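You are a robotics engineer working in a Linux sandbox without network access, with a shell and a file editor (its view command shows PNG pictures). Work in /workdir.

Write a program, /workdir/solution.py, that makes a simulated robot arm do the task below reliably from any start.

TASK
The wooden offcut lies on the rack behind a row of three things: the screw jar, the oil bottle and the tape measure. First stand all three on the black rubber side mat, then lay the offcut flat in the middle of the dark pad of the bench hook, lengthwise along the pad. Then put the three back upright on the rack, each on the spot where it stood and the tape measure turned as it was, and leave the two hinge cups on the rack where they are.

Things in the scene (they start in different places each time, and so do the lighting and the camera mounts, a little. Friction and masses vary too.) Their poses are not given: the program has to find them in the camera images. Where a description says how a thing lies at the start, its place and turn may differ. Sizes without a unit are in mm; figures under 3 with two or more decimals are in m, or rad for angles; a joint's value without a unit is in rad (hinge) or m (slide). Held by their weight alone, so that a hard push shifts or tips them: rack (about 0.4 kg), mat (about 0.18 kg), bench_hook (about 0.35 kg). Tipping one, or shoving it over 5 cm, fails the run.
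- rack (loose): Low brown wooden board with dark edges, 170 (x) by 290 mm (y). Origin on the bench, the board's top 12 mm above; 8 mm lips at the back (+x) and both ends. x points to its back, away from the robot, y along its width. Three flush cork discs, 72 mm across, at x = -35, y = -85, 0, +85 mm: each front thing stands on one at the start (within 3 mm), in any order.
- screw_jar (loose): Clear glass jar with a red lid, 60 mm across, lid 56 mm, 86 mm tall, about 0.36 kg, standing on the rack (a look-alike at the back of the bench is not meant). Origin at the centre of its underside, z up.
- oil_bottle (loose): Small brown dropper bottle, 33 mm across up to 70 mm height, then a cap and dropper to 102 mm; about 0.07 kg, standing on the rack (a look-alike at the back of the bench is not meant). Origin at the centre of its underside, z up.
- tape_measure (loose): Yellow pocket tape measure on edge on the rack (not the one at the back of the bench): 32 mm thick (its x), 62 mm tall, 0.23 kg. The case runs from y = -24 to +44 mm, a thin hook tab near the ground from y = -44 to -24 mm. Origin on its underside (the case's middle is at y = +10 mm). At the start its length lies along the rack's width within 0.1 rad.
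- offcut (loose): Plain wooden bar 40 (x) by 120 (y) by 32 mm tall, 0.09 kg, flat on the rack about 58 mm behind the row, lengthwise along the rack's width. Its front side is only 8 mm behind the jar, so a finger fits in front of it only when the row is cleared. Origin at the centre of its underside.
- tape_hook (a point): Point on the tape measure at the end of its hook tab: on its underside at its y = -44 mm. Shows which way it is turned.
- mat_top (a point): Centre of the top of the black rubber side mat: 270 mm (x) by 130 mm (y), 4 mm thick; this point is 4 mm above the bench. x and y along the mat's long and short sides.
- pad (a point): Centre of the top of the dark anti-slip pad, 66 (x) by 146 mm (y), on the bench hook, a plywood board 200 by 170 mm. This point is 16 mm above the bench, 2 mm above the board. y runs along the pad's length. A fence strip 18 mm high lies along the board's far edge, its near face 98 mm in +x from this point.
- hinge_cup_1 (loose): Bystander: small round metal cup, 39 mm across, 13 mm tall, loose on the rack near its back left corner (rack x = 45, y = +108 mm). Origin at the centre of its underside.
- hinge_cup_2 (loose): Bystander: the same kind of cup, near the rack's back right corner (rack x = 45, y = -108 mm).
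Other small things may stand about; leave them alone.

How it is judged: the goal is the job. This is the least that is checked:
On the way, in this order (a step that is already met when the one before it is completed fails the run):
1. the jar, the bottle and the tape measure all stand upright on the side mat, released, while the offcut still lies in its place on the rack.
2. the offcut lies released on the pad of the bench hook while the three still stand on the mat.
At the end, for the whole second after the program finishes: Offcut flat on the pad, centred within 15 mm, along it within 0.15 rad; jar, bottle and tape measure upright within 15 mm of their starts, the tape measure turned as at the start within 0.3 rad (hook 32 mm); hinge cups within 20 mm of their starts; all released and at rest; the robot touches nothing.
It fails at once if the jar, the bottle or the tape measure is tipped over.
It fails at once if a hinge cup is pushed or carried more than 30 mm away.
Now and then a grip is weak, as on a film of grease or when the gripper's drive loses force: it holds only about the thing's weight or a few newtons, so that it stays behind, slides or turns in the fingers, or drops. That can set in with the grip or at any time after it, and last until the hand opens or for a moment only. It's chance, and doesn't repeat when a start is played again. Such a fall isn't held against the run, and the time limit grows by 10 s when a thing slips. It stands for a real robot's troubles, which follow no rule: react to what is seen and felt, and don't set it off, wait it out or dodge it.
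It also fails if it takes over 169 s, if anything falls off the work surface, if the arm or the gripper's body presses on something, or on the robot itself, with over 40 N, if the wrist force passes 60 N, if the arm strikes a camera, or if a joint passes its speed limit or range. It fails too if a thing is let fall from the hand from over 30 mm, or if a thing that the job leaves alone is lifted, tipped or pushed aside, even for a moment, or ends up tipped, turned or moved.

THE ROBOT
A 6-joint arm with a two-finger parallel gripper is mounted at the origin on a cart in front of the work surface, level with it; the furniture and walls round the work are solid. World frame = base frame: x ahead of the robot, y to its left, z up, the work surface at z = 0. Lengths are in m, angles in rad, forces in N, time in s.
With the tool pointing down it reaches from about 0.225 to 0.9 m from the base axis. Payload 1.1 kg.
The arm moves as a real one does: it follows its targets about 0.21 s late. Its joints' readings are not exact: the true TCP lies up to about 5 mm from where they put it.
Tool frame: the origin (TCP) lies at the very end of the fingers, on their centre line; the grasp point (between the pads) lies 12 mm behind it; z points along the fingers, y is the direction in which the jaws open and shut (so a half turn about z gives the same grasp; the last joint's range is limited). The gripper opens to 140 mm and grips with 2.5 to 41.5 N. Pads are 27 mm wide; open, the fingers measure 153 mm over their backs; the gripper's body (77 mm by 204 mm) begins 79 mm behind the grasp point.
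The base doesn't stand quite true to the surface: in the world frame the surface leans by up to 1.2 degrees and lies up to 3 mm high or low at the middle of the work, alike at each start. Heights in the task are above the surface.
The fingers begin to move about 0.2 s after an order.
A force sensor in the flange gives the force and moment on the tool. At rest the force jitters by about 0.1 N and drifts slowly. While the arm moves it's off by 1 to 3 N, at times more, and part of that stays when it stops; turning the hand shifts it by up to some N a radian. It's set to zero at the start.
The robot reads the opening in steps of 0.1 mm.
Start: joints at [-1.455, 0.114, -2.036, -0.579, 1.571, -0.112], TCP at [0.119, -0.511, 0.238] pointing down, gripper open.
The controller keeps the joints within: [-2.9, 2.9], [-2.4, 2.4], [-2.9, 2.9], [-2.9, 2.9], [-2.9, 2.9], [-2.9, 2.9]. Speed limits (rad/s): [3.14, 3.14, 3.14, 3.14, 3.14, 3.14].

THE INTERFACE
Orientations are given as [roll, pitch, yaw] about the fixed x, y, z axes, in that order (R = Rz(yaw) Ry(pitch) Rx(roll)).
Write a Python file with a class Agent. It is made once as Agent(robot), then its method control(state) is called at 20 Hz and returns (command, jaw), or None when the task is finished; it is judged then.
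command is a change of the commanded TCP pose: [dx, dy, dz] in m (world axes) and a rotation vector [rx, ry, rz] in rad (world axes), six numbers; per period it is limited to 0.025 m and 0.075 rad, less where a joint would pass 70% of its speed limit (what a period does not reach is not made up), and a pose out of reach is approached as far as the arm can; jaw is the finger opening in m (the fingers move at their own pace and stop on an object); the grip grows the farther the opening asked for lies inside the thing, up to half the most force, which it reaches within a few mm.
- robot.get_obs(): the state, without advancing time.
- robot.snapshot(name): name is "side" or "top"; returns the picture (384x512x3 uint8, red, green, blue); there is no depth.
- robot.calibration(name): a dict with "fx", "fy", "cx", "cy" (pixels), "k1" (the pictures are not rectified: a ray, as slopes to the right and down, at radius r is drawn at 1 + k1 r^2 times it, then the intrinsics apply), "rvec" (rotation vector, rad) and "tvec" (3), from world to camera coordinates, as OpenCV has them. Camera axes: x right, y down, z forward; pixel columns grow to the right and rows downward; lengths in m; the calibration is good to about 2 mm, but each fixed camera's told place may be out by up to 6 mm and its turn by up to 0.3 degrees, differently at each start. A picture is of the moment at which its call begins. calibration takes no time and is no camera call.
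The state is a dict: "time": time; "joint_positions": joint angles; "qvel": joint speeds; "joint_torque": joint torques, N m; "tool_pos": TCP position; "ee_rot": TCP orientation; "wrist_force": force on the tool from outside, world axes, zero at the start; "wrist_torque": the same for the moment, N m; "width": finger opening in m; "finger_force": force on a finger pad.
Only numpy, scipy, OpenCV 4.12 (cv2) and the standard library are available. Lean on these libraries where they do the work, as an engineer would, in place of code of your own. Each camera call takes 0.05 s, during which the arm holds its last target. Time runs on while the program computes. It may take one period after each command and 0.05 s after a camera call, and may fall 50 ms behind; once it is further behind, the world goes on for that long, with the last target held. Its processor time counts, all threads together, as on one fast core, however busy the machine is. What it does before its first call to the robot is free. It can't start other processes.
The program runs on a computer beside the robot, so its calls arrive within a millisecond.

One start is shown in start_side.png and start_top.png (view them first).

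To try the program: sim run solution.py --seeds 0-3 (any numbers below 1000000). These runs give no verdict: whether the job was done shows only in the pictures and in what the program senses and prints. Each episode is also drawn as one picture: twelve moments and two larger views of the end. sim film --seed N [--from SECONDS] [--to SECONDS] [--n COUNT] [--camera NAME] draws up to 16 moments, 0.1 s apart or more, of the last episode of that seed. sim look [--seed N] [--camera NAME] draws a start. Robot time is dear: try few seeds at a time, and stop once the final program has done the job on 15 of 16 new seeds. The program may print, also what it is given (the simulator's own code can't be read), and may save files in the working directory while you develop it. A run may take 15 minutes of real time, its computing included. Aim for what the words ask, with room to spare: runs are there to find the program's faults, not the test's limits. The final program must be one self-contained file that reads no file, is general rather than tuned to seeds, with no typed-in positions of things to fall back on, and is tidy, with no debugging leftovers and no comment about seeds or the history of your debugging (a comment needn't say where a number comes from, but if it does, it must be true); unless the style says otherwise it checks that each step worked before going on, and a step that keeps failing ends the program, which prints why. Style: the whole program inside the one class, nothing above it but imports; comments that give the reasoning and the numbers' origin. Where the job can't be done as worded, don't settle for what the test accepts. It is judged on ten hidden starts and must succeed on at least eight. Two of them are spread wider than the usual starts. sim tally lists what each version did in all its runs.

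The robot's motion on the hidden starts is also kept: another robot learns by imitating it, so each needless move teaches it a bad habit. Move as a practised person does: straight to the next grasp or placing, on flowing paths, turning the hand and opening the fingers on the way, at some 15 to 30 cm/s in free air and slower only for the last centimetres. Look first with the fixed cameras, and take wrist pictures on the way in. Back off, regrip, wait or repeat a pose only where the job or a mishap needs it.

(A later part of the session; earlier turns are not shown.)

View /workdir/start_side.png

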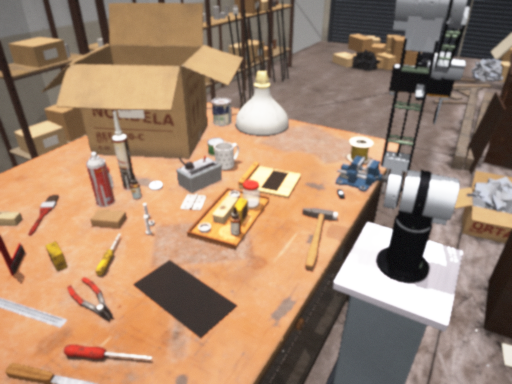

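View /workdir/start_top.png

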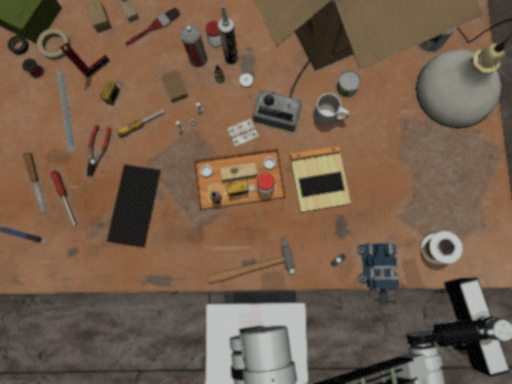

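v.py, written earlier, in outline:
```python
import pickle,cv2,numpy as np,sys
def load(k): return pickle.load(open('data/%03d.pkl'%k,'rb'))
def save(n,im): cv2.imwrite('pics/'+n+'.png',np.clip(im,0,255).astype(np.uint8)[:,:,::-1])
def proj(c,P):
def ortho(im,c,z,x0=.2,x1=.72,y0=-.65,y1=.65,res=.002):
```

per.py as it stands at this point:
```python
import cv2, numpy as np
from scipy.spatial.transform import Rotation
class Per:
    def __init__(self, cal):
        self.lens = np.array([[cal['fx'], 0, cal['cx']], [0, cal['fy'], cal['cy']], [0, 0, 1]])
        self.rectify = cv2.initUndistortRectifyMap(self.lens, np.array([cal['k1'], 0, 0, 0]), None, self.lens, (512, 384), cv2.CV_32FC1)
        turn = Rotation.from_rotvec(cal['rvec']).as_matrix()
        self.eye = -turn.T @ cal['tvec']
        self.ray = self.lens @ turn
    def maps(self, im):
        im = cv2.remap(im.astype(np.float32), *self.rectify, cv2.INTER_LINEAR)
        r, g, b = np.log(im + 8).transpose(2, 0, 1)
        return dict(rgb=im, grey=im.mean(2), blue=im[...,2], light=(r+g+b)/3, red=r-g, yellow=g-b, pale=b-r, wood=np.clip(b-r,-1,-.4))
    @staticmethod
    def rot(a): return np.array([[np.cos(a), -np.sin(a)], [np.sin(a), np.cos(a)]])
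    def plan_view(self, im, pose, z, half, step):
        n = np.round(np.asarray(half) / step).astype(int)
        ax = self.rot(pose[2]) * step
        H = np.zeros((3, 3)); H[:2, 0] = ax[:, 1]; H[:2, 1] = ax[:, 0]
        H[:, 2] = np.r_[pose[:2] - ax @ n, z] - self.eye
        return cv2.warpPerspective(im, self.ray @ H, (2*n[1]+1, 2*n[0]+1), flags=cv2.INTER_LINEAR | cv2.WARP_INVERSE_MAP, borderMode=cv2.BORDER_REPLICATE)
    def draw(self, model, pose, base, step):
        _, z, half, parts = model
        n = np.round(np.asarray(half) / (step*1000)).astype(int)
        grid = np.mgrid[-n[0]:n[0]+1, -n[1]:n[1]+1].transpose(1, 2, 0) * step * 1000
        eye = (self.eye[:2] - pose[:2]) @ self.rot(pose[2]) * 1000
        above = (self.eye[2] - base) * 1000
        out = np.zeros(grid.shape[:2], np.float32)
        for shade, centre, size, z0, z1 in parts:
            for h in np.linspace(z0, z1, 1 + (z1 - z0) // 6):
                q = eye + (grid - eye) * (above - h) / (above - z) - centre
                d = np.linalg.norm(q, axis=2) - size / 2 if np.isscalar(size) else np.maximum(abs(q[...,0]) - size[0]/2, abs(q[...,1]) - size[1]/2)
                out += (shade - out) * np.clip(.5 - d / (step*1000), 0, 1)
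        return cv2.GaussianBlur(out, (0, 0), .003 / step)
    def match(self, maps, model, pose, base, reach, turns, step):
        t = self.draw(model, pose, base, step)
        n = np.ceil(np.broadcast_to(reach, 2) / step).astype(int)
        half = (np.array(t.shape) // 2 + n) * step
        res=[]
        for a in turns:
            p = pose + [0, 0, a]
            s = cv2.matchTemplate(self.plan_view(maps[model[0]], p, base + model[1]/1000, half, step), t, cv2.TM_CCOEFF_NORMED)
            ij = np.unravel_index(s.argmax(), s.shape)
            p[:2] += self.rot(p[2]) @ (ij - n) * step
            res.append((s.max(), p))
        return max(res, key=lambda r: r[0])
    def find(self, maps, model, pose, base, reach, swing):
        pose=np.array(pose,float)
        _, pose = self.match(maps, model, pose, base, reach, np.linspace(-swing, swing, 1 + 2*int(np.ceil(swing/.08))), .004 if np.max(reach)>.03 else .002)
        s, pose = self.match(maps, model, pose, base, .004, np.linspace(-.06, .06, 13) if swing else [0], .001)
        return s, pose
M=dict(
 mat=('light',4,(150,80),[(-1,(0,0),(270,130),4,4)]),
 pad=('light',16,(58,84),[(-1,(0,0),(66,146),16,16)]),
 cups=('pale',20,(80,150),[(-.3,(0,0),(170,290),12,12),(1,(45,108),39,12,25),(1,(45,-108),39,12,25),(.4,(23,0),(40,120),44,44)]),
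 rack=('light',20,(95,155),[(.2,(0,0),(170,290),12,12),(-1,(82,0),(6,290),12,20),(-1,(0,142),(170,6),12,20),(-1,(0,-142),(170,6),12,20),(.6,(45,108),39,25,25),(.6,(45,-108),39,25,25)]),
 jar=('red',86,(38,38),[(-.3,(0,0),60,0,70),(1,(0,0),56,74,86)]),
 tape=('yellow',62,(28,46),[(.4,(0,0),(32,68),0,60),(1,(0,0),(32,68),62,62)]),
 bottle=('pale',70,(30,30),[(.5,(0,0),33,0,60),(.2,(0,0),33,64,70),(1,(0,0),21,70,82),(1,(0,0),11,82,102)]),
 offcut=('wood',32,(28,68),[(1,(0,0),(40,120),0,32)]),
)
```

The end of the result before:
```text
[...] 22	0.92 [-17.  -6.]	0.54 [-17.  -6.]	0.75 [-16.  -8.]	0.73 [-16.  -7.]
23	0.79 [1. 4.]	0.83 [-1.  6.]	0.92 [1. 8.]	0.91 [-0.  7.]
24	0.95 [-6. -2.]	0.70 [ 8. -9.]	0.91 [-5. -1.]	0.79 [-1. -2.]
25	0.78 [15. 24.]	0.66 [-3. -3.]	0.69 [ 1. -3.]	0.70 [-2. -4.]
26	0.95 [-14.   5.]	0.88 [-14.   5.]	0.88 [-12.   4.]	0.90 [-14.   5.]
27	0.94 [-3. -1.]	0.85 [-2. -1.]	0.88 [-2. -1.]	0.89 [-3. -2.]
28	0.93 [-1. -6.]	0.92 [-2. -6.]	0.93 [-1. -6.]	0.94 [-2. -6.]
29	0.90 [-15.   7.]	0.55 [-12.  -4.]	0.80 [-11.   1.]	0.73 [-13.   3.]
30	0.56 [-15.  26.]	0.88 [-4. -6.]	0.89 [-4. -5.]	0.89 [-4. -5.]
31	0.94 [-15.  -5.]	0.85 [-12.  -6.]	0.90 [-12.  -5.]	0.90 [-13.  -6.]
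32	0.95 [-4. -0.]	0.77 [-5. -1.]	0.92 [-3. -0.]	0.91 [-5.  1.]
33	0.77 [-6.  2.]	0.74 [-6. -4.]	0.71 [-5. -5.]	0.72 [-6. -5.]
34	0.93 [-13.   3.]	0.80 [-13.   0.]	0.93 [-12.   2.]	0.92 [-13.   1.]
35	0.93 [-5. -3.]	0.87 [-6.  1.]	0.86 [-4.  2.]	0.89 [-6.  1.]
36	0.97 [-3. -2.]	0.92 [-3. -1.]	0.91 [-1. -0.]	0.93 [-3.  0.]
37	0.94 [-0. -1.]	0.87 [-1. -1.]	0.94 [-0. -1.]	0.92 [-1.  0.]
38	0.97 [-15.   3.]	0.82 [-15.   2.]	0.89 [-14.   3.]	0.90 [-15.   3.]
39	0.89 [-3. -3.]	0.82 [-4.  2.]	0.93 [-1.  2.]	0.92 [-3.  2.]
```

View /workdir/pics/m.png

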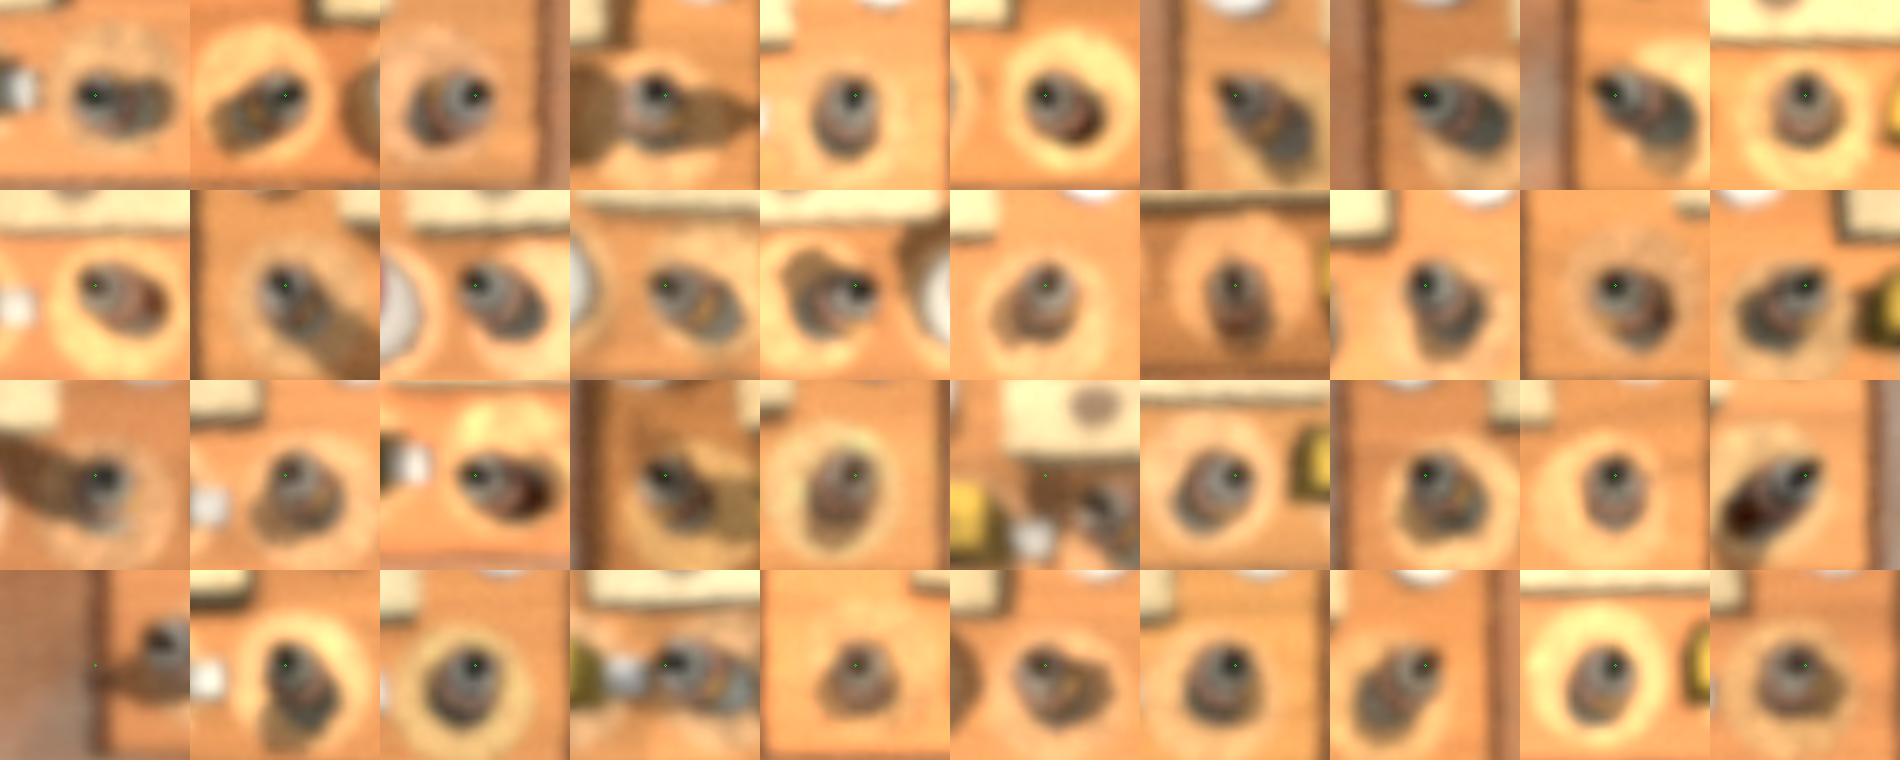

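```bash
cd /workdir; python3 - <<'E'
per=open('per.py').read()
body=per[per.index('    def maps'):per.index('M=dict(')]
models=per[per.index('M=dict('):].replace("bottle=('pale',70,(30,30),[(.5,(0,0),33,0,60),(.2,(0,0),33,64,70),(1,(0,0),21,70,82),(1,(0,0),11,82,102)]),","bottle=('yellow',70,(30,30),[(-1,(0,0),33,0,68),(-1,(0,0),21,70,82),(-1,(0,0),10,86,102)]),\n hand=('white',170,(30,34),[(1,(-20,0),(84,44),170,170)]),")
body=body.replace("rgb=im,","rgb=im, white=1.5*im[...,2]-.5*im[...,0],")
open('v1.py','w').write('''import cv2, numpy as np, pickle, os
from scipy.spatial.transform import Rotation
'''+models+'''
TH=dict(jar=(.060,.086,.042,.037),bottle=(.033,.102,.038,.025),tape=(.032,.062,.038,.038),offcut=(.040,.032,.009,.063))
class Agent:
    def __init__(self, robot):
        self.robot=robot; cal=robot.calibration('top')
'''+per[per.index("        self.lens ="):per.index('    def maps')]+'''        self.g=None; self.log=[]; self.pics=[]; self.jaw=.14; self.shift=np.zeros(2); self.want=np.zeros(2); self.tag=''
'''+body+'''
    def control(self, st):
        self.st=st
        if self.g is None:
            self.cmd=np.r_[st['tool_pos'],st['ee_rot'][2]]; self.sent=st['tool_pos'].copy(); self.R=Rotation.from_euler('xyz',st['ee_rot']); self.g=self.main()
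        self.log.append((dict(st),self.sent.copy(),self.jaw,self.tag))
        try: next(self.g)
        except StopIteration:
            pickle.dump((self.log,self.pics,{n:self.robot.calibration(n) for n in('top','side')},self.info),open('/workdir/runs/%03d.pk'%len(os.listdir('/workdir/runs')),'wb')); return None
        self.shift+=np.clip(self.want-self.shift,-.0015,.0015)
        d=self.cmd[:3]+np.r_[self.shift,0]-self.sent; self.sent+=d
        R=Rotation.from_euler('xyz',[np.pi,0,self.cmd[3]]); r=(R*self.R.inv()).as_rotvec(); self.R=R
        return np.r_[d,r],self.jaw
    def pic(self,side=False):
        st=self.robot.get_obs(); a=self.robot.snapshot('top')
        self.pics.append((dict(st),a,self.robot.snapshot('side') if side else None,self.tag,{k:(v.copy(),self.base[k]) for k,v in self.pose.items()},self.shift.copy())); return st,a
    def handeye(self):
        st,a=self.pic(); R=Rotation.from_euler('xyz',st['ee_rot']).as_matrix()
        p=st['tool_pos']+R@[0,-.08,-.17]; g=np.r_[p[:2],st['ee_rot'][2]+np.pi/2]
        s,q=self.find(self.maps(a),M['hand'],g,p[2]-.17,.02,0); print('hand %.2f'%s,((g-q)*1000).round(1)); return s,(g-q)[:2]
    def arch(self,goal,f0,f1,top,v,vend):
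        a=self.cmd[:3];b=goal[:3];d=b[:2]-a[:2];L=np.linalg.norm(d);u=np.r_[d/max(L,1e-9)*min(.09,L/2),0]
        t=np.linspace(0,1,25)[:,None];bez=lambda p,q,r:(1-t)**2*p+2*t*(1-t)*q+t*t*r
        A=np.r_[a[:2],top];B=np.r_[b[:2],top]
        P=np.vstack([a]+([bez(np.r_[a[:2],max(f0,a[2])],A,A+u)] if a[2]<top else [])+[bez(B-u+[0,0,max(0,a[2]-top)*np.linalg.norm(u)/L],B,np.r_[b[:2],f1]),b])
        s=np.r_[0,np.cumsum(np.linalg.norm(np.diff(P,axis=0),axis=1))];S=np.linspace(0,s[-1],int(s[-1]/.001)+2);ds=S[1]
        P=np.stack([np.interp(S,s,c) for c in P.T],1)
        w=np.clip(np.linalg.norm(P[:,:2]-a[:2],axis=1)/L,0,1);yaw=self.cmd[3]+(goal[3]-self.cmd[3])*w*w*(3-2*w)
        from scipy.ndimage import gaussian_filter1d as gf
        k=np.linalg.norm(np.gradient(gf(np.gradient(P,ds,axis=0),5,axis=0),ds,axis=0),axis=1)
        V=np.minimum.reduce([np.full(len(S),v),np.sqrt(.8/(k+1e-6)),vend(S[-1]-S),1.2/(abs(np.gradient(yaw,ds))+1e-6)])**2;V[0]=1e-4
        V=np.minimum.accumulate(V-1.4*S)+1.4*S;V=np.minimum.accumulate((V+1.4*S)[::-1])[::-1]-1.4*S
        V=np.sqrt(V);T=np.r_[0,np.cumsum(2*ds/(V[1:]+V[:-1]))];tt=np.arange(.05,T[-1]+.05,.05)
        return np.stack([np.interp(tt,T,c) for c in (*P.T,yaw)],1)
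    def tallest(self,b,r,skip=None,ends=True):
        a=self.cmd[:2];d=b[:2]-a;L=np.linalg.norm(d);d=d/L;h=0
        for n,p in self.pose.items():
            if n==skip: continue
            al=(p[:2]-a)@d;dist=np.linalg.norm(p[:2]-a-d*np.clip(al,0,L))
            if dist<r+dict(jar=.03,bottle=.017,tape=.025,offcut=.06)[n] and (ends or 0<al<L): h=max(h,self.base[n]+TH[n][1])
        return h
    def transfer(self,n,goal,base,first=False):
        w,H,gz,r=TH[n];p=self.pose[n];g=np.r_[p[:2],self.base[n]+gz,p[2]-np.pi/2]
        f1=self.base[n]+min(H,.086);top=max(self.tallest(g,.055)+.022,self.free+.025,f1+.025)
        self.tag='go '+n
        path=self.arch(g,self.free,f1,top,.28,lambda s:.03+3.5*s)
        for i,q in enumerate(path):
            self.cmd=q
            if q[2]>self.free+.01: self.jaw=w+.024
            if first and np.linalg.norm(q[:2]-g[:2])<.10:
                s,o=self.handeye()
                if s>.8: self.want=o;first=False
            yield
        self.tag='close '+n
        while self.jaw>w-.005: self.jaw=max(w-.005,self.jaw-.004);yield
        self.handeye()
        for i in range(12):
            yield
            if self.st['finger_force']>10: break
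        w0=self.st['width'];print(n,'grip %.2f'%self.st['time'],w0,self.st['finger_force'])
        self.tag='carry '+n
        g2=np.r_[goal[:2],base+gz,goal[2]-np.pi/2];top=max(.068,self.tallest(g2,r+.008,n,False)+.025)+gz
        path=self.arch(g2-[0,0,.008,0],g[2]+.03,g2[2]+.028,top,.22,lambda s:np.maximum(.012,2.6*(s-.008)))
        F=[]
        for q in path:
            self.cmd=q;yield
            F.append(self.st['wrist_force'][2])
            if self.st['width']<w0-.002: print('LOST',n,self.st['time']);self.pic(True);return False
            if len(F)>20 and q[2]<g2[2]+.028 and F[-1]-np.median(F[-20:])>2.5: break
        print(n,'touch %.2f dz %.1f F %.1f'%(self.st['time'],(self.st['tool_pos'][2]-g2[2])*1000,np.median(F[-20:])))
        self.tag='open '+n
        self.cmd=self.cmd.copy();self.cmd[2]=self.st['tool_pos'][2]-.0005;self.jaw=w+.024
        self.pose[n]=goal.copy();self.base[n]=base;self.free=base+min(H,.086)
        yield
        self.handeye()
        for i in range(3): yield
        return True
    def main(self):
        self.pose={};self.base={}
        m=self.maps(np.mean([self.pic(i==0)[1] for i in range(2)],0))
        c=(.53,0,0);rc=(.3,.65)
        sm,mat=self.find(m,M['mat'],c,0,rc,.56);sp,pad=self.find(m,M['pad'],c,0,rc,.56);sc,r=self.find(m,M['cups'],c,0,rc,.56)
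        loc=lambda p:(p[:2]-r[:2])@self.rot(r[2])
        at=lambda x,y,r=r:np.r_[r[:2]+self.rot(r[2])@(x,y),r[2]]
        j=self.find(m,M['jar'],at(-.035,0),.012,(.016,.1),0)[1];t=self.find(m,M['tape'],at(-.035,.01),.012,(.016,.1),.16)[1]
        sl=-(round(loc(j)[1]/.085)+round((loc(t)[1]-.01)/.085))
        b=self.find(m,M['bottle'],at(-.035,.085*sl),.012,.024,0)[1];o=self.find(m,M['offcut'],at(.023,0),.012,(.012,.025),.16)[1]
        self.pose=dict(jar=j,tape=t,bottle=b,offcut=o);self.base={k:.012 for k in self.pose};home=dict(self.pose);self.free=0
        self.info=dict(mat=mat,pad=pad,rack=r,home=home)
        order=sorted(('jar','tape','bottle'),key=lambda n:np.linalg.norm(home[n][:2]-mat[:2]))
        rx=((home[order[1]][:2]-mat[:2])@self.rot(mat[2]))[0]
        spots=sorted((-.085,0,.085),key=lambda x:-abs(x-rx))
        jobs=[(n,at(x,0,mat),.004) for n,x in zip(order,spots)]+[('offcut',pad,.016)]+[(n,home[n],.012) for n in order[::-1]]
        for i,jb in enumerate(jobs):
            if not (yield from self.transfer(*jb,first=i==0)):
                self.tag='lost'
                for k in range(10): yield
                self.pic(True);self.jaw+=.03
                for k in range(10): yield
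                self.free=self.cmd[2]+.04;break
        self.tag='end'
        for q in self.arch(np.r_[self.cmd[0],self.cmd[1]+np.sign(self.cmd[1]-r[1])*.15,.17,self.cmd[3]],self.free,.17,.17,.25,lambda s:1+s): self.cmd=q;yield
        for k in range(6): yield
        m=self.maps(self.pic(True)[1])
        for n,g,b in jobs[3:]:
            s,p=self.find(m,M[n],g,b,.02,.16*(n in('tape','offcut')));print('end',n,'%.2f'%s,((p-g)*1000).round(1))
''')
E
mkdir -p runs; sim run v1.py --seeds 0-1
cat > pl.py <<'E'
from v import *
log,pics,cal,info=pickle.load(open('runs/%03d.pk'%int(sys.argv[1]),'rb'))
if len(sys.argv)>2: log=[l for l in log if float(sys.argv[2])<=l[0]['time']<=float(sys.argv[3])]
g=lambda k:np.array([l[0][k] for l in log]);t=g('time');c=np.array([l[1] for l in log]);p=g('tool_pos')
plot('p',t,[('z',np.c_[p[:,2],c[:,2]]),('v',np.linalg.norm(np.gradient(p,t,axis=0),axis=1)),('Fxy',np.clip(g('wrist_force')[:,:2],-8,8)),('Fz',np.clip(g('wrist_force')[:,2],-8,12)),('T',np.clip(g('wrist_torque'),-.5,.5)),('w',np.clip(np.c_[g('width'),[l[2] for l in log]],0,.09)),('ff',g('finger_force'))],H=180)
E
python3 pl.py 0
```

View /workdir/pics/p.png

```text
seed 0: ran (59.85 s, 0.15 s of it while the program computed)
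  peaks (forces smoothed over 0.04 s; joint_speed as a share of its limit): {'wrist_N': 19.76, 'joint_speed': 0.36}
  printed:
    hand 0.98 [-4.7 -4.4  0. ]
    hand 0.98 [-6.7 -7.8  0. ]
    bottle grip 4.60 0.031536 19.53263768926263
    bottle touch 8.65 dz 0.1 F -0.4
    hand 1.00 [-5.4  4.5  0. ]
    hand 0.94 [ -7.1 -10.9   0. ]
    tape grip 12.55 0.031968 20.748082995414734
    tape touch 16.95 dz 0.7 F -2.4
    hand 0.99 [-9.4  4.2  0. ]
    hand 0.99 [ -6.5 -11.9   0. ]
    jar grip 21.10 0.05904 20.79679800895974
    jar touch 25.90 dz 0.1 F -4.1
    hand 0.99 [-7.4  4.4  0. ]
    hand 0.99 [-8.  -9.7  0. ]
    offcut grip 29.75 0.039888 20.749003887176514
    offcut touch 32.95 dz 0.7 F -0.6
    hand 0.99 [-7.7 -2.5  0. ]
    hand 0.99 [-7.4  4.4  0. ]
    jar grip 35.75 0.05904 20.814498078143515
    jar touch 40.40 dz 2.3 F -4.0
    hand 0.99 [ -6.5 -11.9   0. ]
    hand 0.99 [-9.4  4.2  0. ]
    tape grip 44.55 0.031968 20.74824571609497
    tape touch 48.90 dz 1.9 F -2.2
    hand 0.94 [ -7.1 -10.9   0. ]
    hand 0.99 [-5.4  4.5  0. ]
    bottle grip 52.80 0.031536 18.475783460307866
    bottle touch 56.70 dz 2.2 F -0.6
    hand 0.99 [-5.7 -8.   0. ]
    end offcut 0.67 [  5.7 -12.4   0. ]
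    end jar 0.97 [2.2 0.6 0. ]
    end tape 0.90 [ 1.  -0.2  0. ]
    end bottle 0.91 [ 1.  -0.2  0. ]
seed 1: ran (60.13 s, 0.13 s of it while the program computed)
  peaks (forces smoothed over 0.04 s; joint_speed as a share of its limit): {'wrist_N': 15.56, 'joint_speed': 0.26}
  printed:
    hand 0.99 [ 2.2 -0.6  0. ]
    hand 0.99 [ 0.7 -3.9  0. ]
    bottle grip 3.38 0.031536 20.950350675266236
    bottle touch 7.48 dz 2.8 F -0.3
    hand 0.96 [ -0.6 -16.    0. ]
    hand 0.99 [-0.4 -3.1  0. ]
    jar grip 11.58 0.058896000000000004 20.81140732676431
    jar touch 16.03 dz 2.4 F -3.5
    hand 0.99 [  3.4 -16.1   0. ]
    hand 0.99 [-0.7 -1.2  0. ]
    tape grip 20.23 0.0324 20.3021040558815
    tape touch 24.93 dz 3.1 F -2.2
    hand 0.99 [  1.4 -16.1   0. ]
    hand 0.99 [-1.3 -3.4  0. ]
    offcut grip 28.73 0.039888 20.74561983346939
    offcut touch 32.18 dz 2.1 F -0.7
    hand 0.99 [  0.2 -11.    0. ]
    hand 0.99 [  1.4 -16.1   0. ]
    tape grip 34.63 0.032256 20.38825213909149
    tape touch 39.58 dz -0.3 F -2.0
    hand 0.99 [-0.7 -1.2  0. ]
    hand 0.99 [  3.4 -16.1   0. ]
    jar grip 43.83 0.05904 20.796507737213688
    jar touch 48.48 dz -0.1 F -2.9
    hand 0.99 [-0.4 -3.1  0. ]
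    hand 0.96 [  0.4 -16.    0. ]
    bottle grip 52.63 0.03168 21.059449111344293
    bottle touch 56.98 dz -0.6 F -0.2
    hand 0.99 [ 0.7 -3.9  0. ]
    end offcut 0.74 [  7.2 -12.9 -10. ]
    end tape 0.86 [ 1.9  0.6 40. ]
    end jar 0.96 [3.  0.5 0. ]
    end bottle 0.86 [ 2.1 -0.6  0. ]
seed 0 drawn, picture: /workdir/pics/film_43_0.png
seed 1 drawn, picture: /workdir/pics/film_43_1.png
2 run
```

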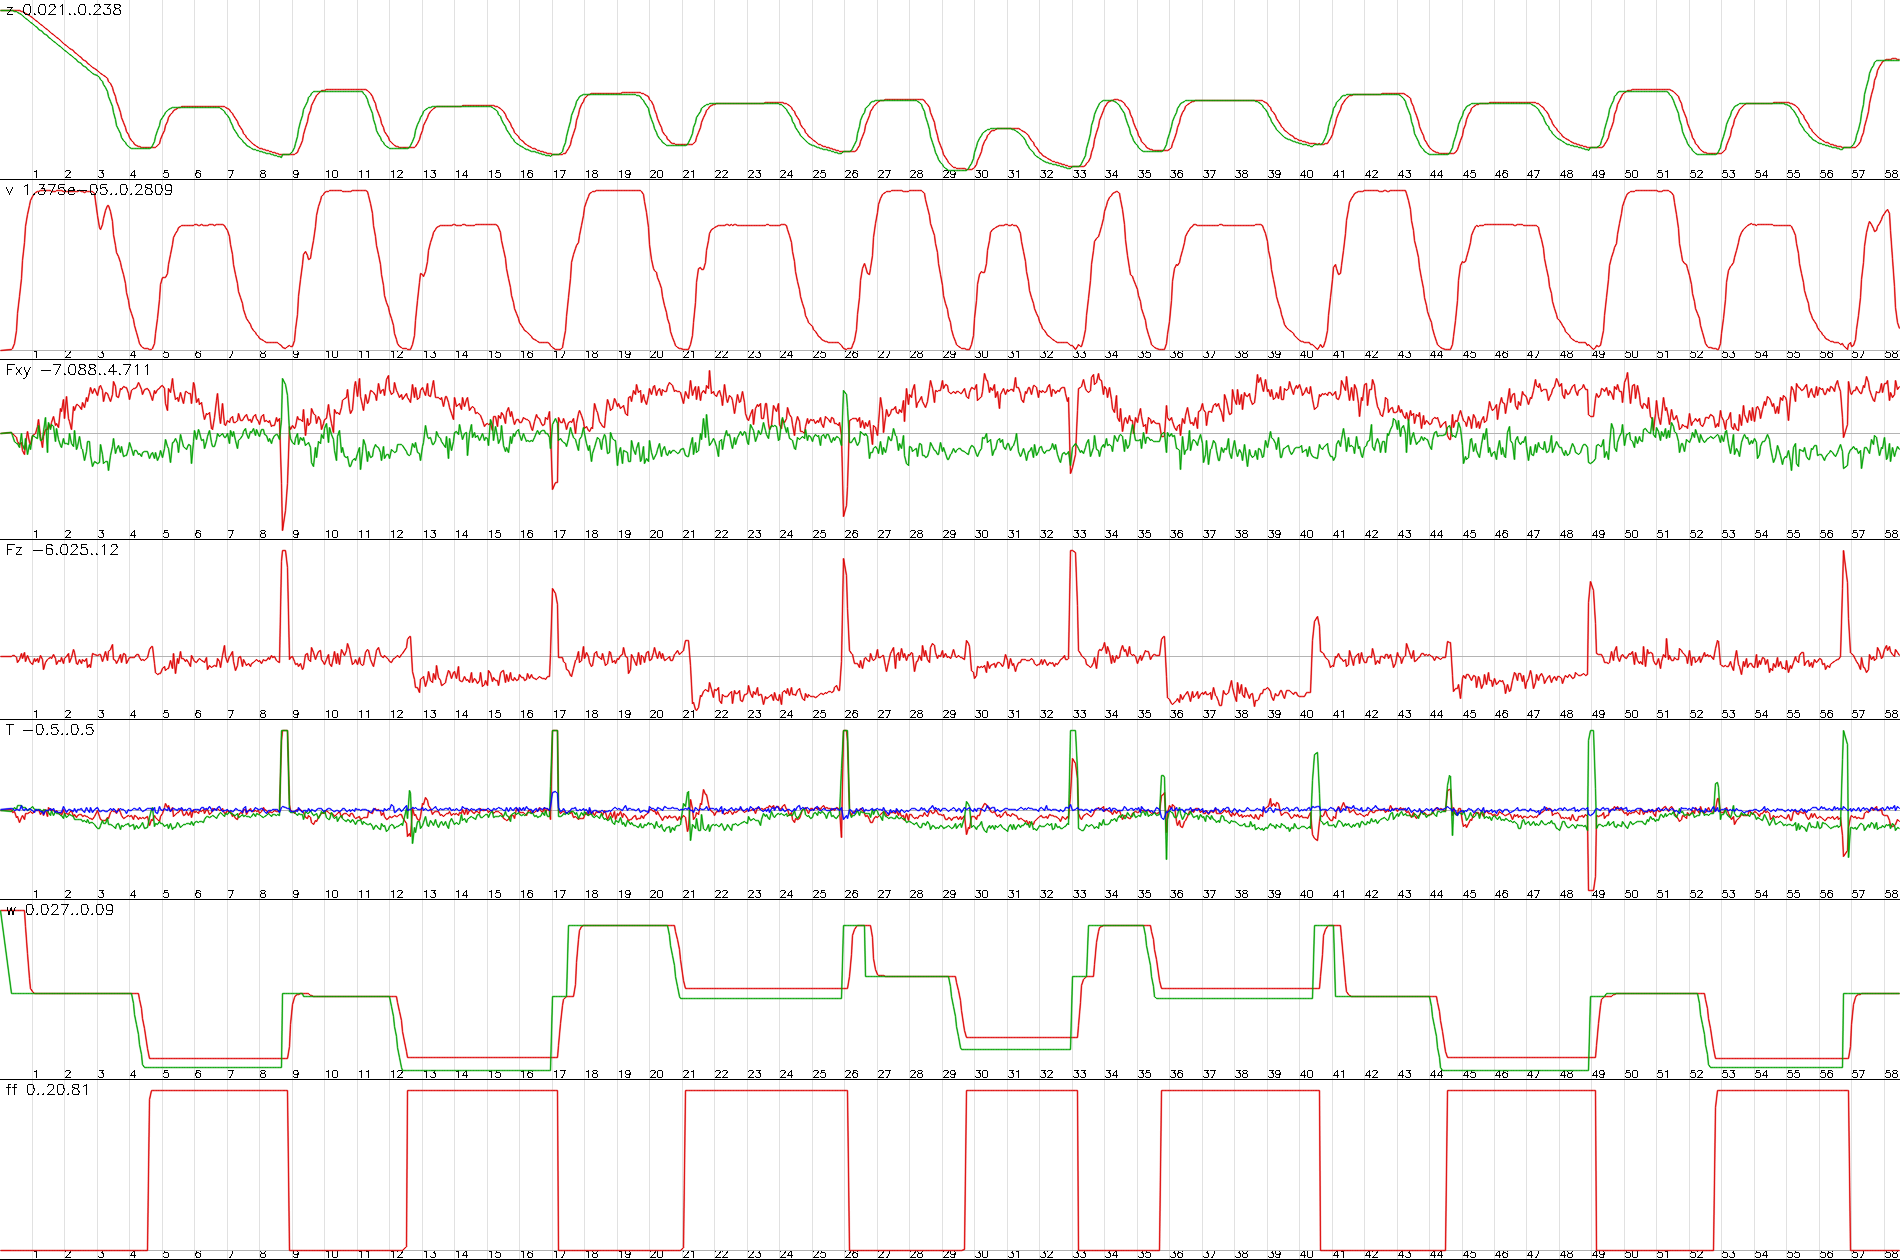

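View /workdir/pics/film_43_0.png

```bash
cd /workdir; cat > t4.py <<'E'
from v import *; from per import *
np.set_printoptions(precision=1,suppress=True,linewidth=200)
def hand(P,st,a,h,e=.1):
    m=P.maps(a);m['white']=1.5*m['rgb'][...,2]-.5*m['rgb'][...,0]
    R=Rotation.from_euler('xyz',st['ee_rot']).as_matrix()
    p=st['tool_pos']+R@[0,-(e-.022),-h]; g=np.r_[p[:2],st['ee_rot'][2]+np.pi/2]
    s,q=P.find(m,('white',0,(30,34),[(1,(-20,0),(84,44),0,0)]),g,p[2],.02,0);return s,(g-q)[:2]*1000
for r in (0,1):
  log,pics,cal,info=pickle.load(open('runs/%03d.pk'%r,'rb'));P=Per(cal['top'])
  for st,a,b,tag,poses,sh in pics[2:12]:
    print(tag.ljust(13),st['tool_pos']*1000,*[hand(P,st,a,h)[1] for h in(.18,.19,.2)],sh*1000)
  st,a,b,tag,poses,sh=pics[9];m=P.maps(a)
  for n in('jar','tape'):
    s,p=P.find(m,M[n],poses[n][0],.004,.02,0);print(n,s,(poses[n][0]-p)[:2]*1000+sh*1000)
# start pictures: the camera errors average out
for h in(.17,.18,.19,.2):
  A=[]
  for k in range(40):
    d=load(k);s,o=hand(Per(d['ctop']),d['st'],d['top'][0],h);A.append([s*100,*o])
  print(h,np.median(A,0),np.mean(A,0),np.std(A,0))
L=[]
for r in (0,1):
  log,pics,cal,info=pickle.load(open('runs/%03d.pk'%r,'rb'));L+=[pics[i][1][60:330,80:440] for i in(3,4,7,9,10,12,16,17)]
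save('m',cv2.resize(np.vstack([np.hstack(L[i*4:i*4+4]) for i in range(4)]),None,fx=1.35,fy=1.35))
E
python3 t4.py
```

View /workdir/pics/m.png

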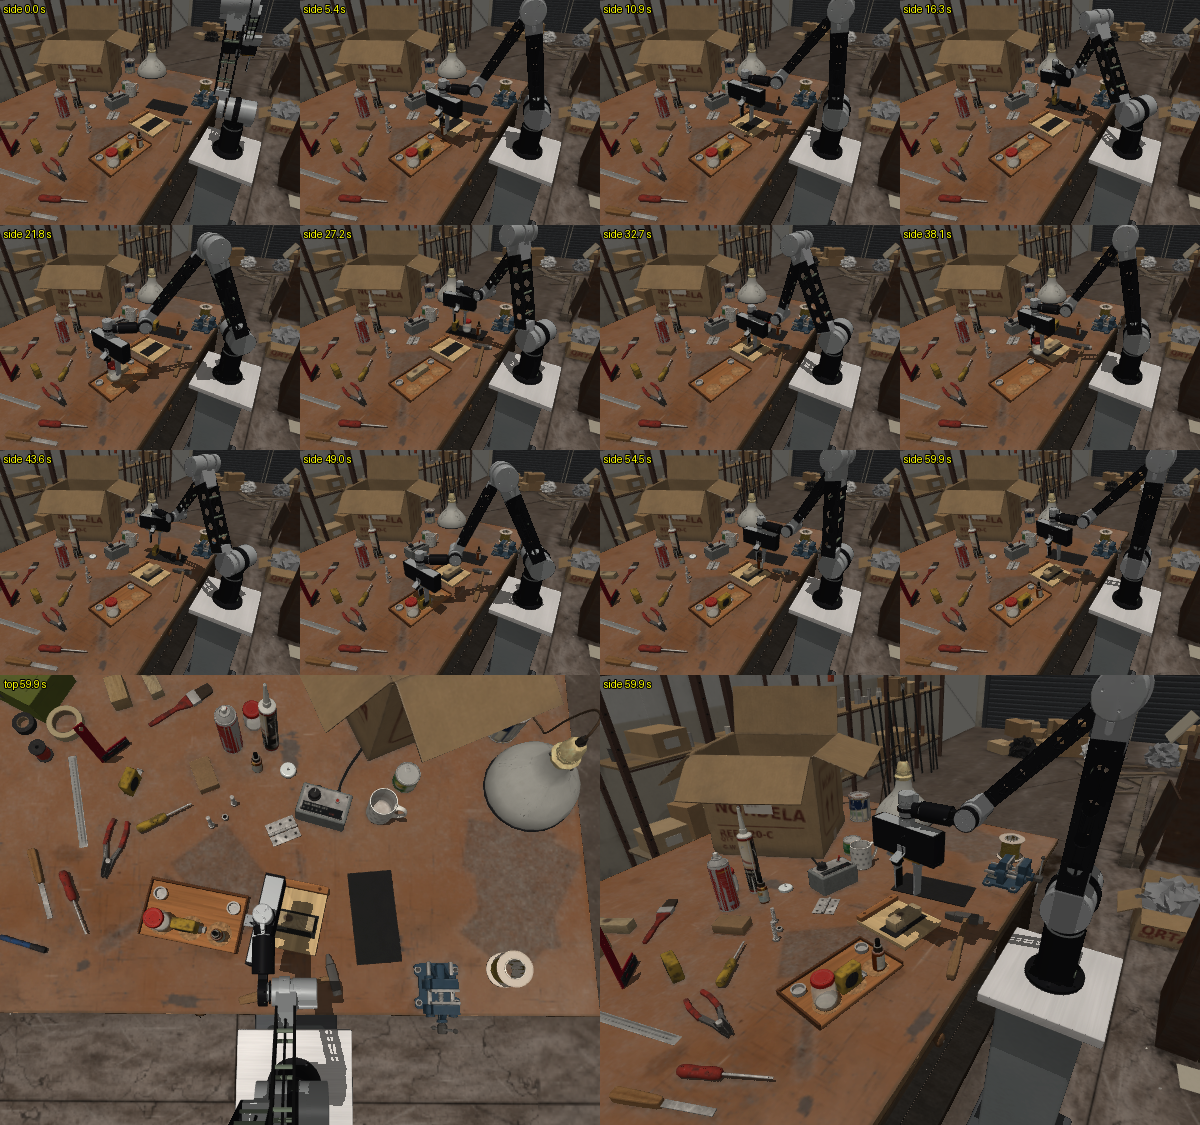

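```text
go bottle     [346.3  58.3 158.9] [-4.5 -3.4] [-2.4 -2.7] [-1.3 -1.8] [0. 0.]
close bottle  [403.6 209.7  51.6] [-6.3 -5.9] [-3.9 -4.3] [-1.4 -1.8] [-4.7 -4.4]
open bottle   [ 383.8 -242.    42. ] [-6.2  2.4] [-4.1  0.6] [-1.9 -1.2] [-4.7 -4.4]
close tape    [433.1 304.7  51.6] [-6.5 -8. ] [-4.  -5.4] [-1.5 -2.8] [-4.7 -4.4]
open tape     [ 553.1 -226.3   42.6] [-8.2  2.3] [-5.1  0.5] [-0.9 -1.1] [-4.7 -4.4]
close jar     [448.2 384.3  55.4] [-5.9 -9. ] [-4.1 -5.3] [-1.4 -1.8] [-4.7 -4.4]
open jar      [ 468.5 -234.2   46. ] [-7.2  2.4] [-4.1  0.6] [-1.9 -1.2] [-4.7 -4.4]
close offcut  [492.5 288.8  22.8] [-7.4 -6.7] [-3.9 -4.3] [-1.4 -1.8] [-4.7 -4.4]
open offcut   [448.7   6.2  25.7] [-6.5 -1.7] [-4.5 -2.1] [-1.4 -1.8] [-4.7 -4.4]
close jar     [ 468.4 -233.8   47.5] [-7.2  2.4] [-4.1  0.6] [-1.9 -1.2] [-4.7 -4.4]
jar 0.96817285 [-7.4  3.4]
tape 0.94634014 [-5.7 -4.4]
go bottle     [ 322.  -323.1  175.3] [ 1.8 -3.7] [ 3.3 -6.5] [ 4.9 -9.2] [0. 0.]
close bottle  [ 442.3 -212.4   51.5] [ 1.1 -5.9] [ 3.4 -7.5] [ 5.6 -8.1] [ 2.2 -0.6]
open bottle   [602.5 271.6  44.8] [  1.4 -14.1] [  5.6 -11.2] [ 8.7 -8.4] [ 2.2 -0.6]
close jar     [ 468.1 -299.4   55.5] [-0.1 -5.1] [ 2.4 -7.7] [  5.9 -10.1] [ 2.2 -0.6]
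open jar      [432.6 278.5  48.3] [  3.5 -13.1] [  5.6 -10.2] [ 7.7 -7.3] [ 2.2 -0.6]
close tape    [ 477.4 -369.6   51.6] [ 0.2 -4.1] [ 3.2 -7.4] [ 6.  -9.7] [ 2.2 -0.6]
open tape     [517.5 275.   45. ] [  2.5 -13.1] [  5.6 -10.2] [ 8.7 -8.4] [ 2.2 -0.6]
close offcut  [ 524.9 -286.9   22.4] [ 0.3 -6.1] [ 3.7 -7.4] [ 6.3 -9.9] [ 2.2 -0.6]
open offcut   [511.8  79.6  27.1] [  1.2 -10. ] [ 4.2 -8.9] [ 7.2 -7.9] [ 2.2 -0.6]
close tape    [517.7 274.6  43.6] [  2.5 -13.1] [  5.6 -10.2] [ 8.7 -8.4] [ 2.2 -0.6]
jar 0.9676703 [ 1.9 -6.6]
tape 0.9450653 [ 4.1 -2.7]
0.17 [97.6  1.  12.3] [97.5  1.1 11.6] [0.4 3.4 4.3]
0.18 [97.4  0.6  7.1] [97.3  0.9  7.1] [0.4 3.4 4.3]
0.19 [97.2  0.5  2.9] [97.1  0.7  2.5] [0.4 3.4 4.2]
0.2 [96.9  0.1 -2.2] [96.9  0.4 -2.3] [0.4 3.3 4.2]
```

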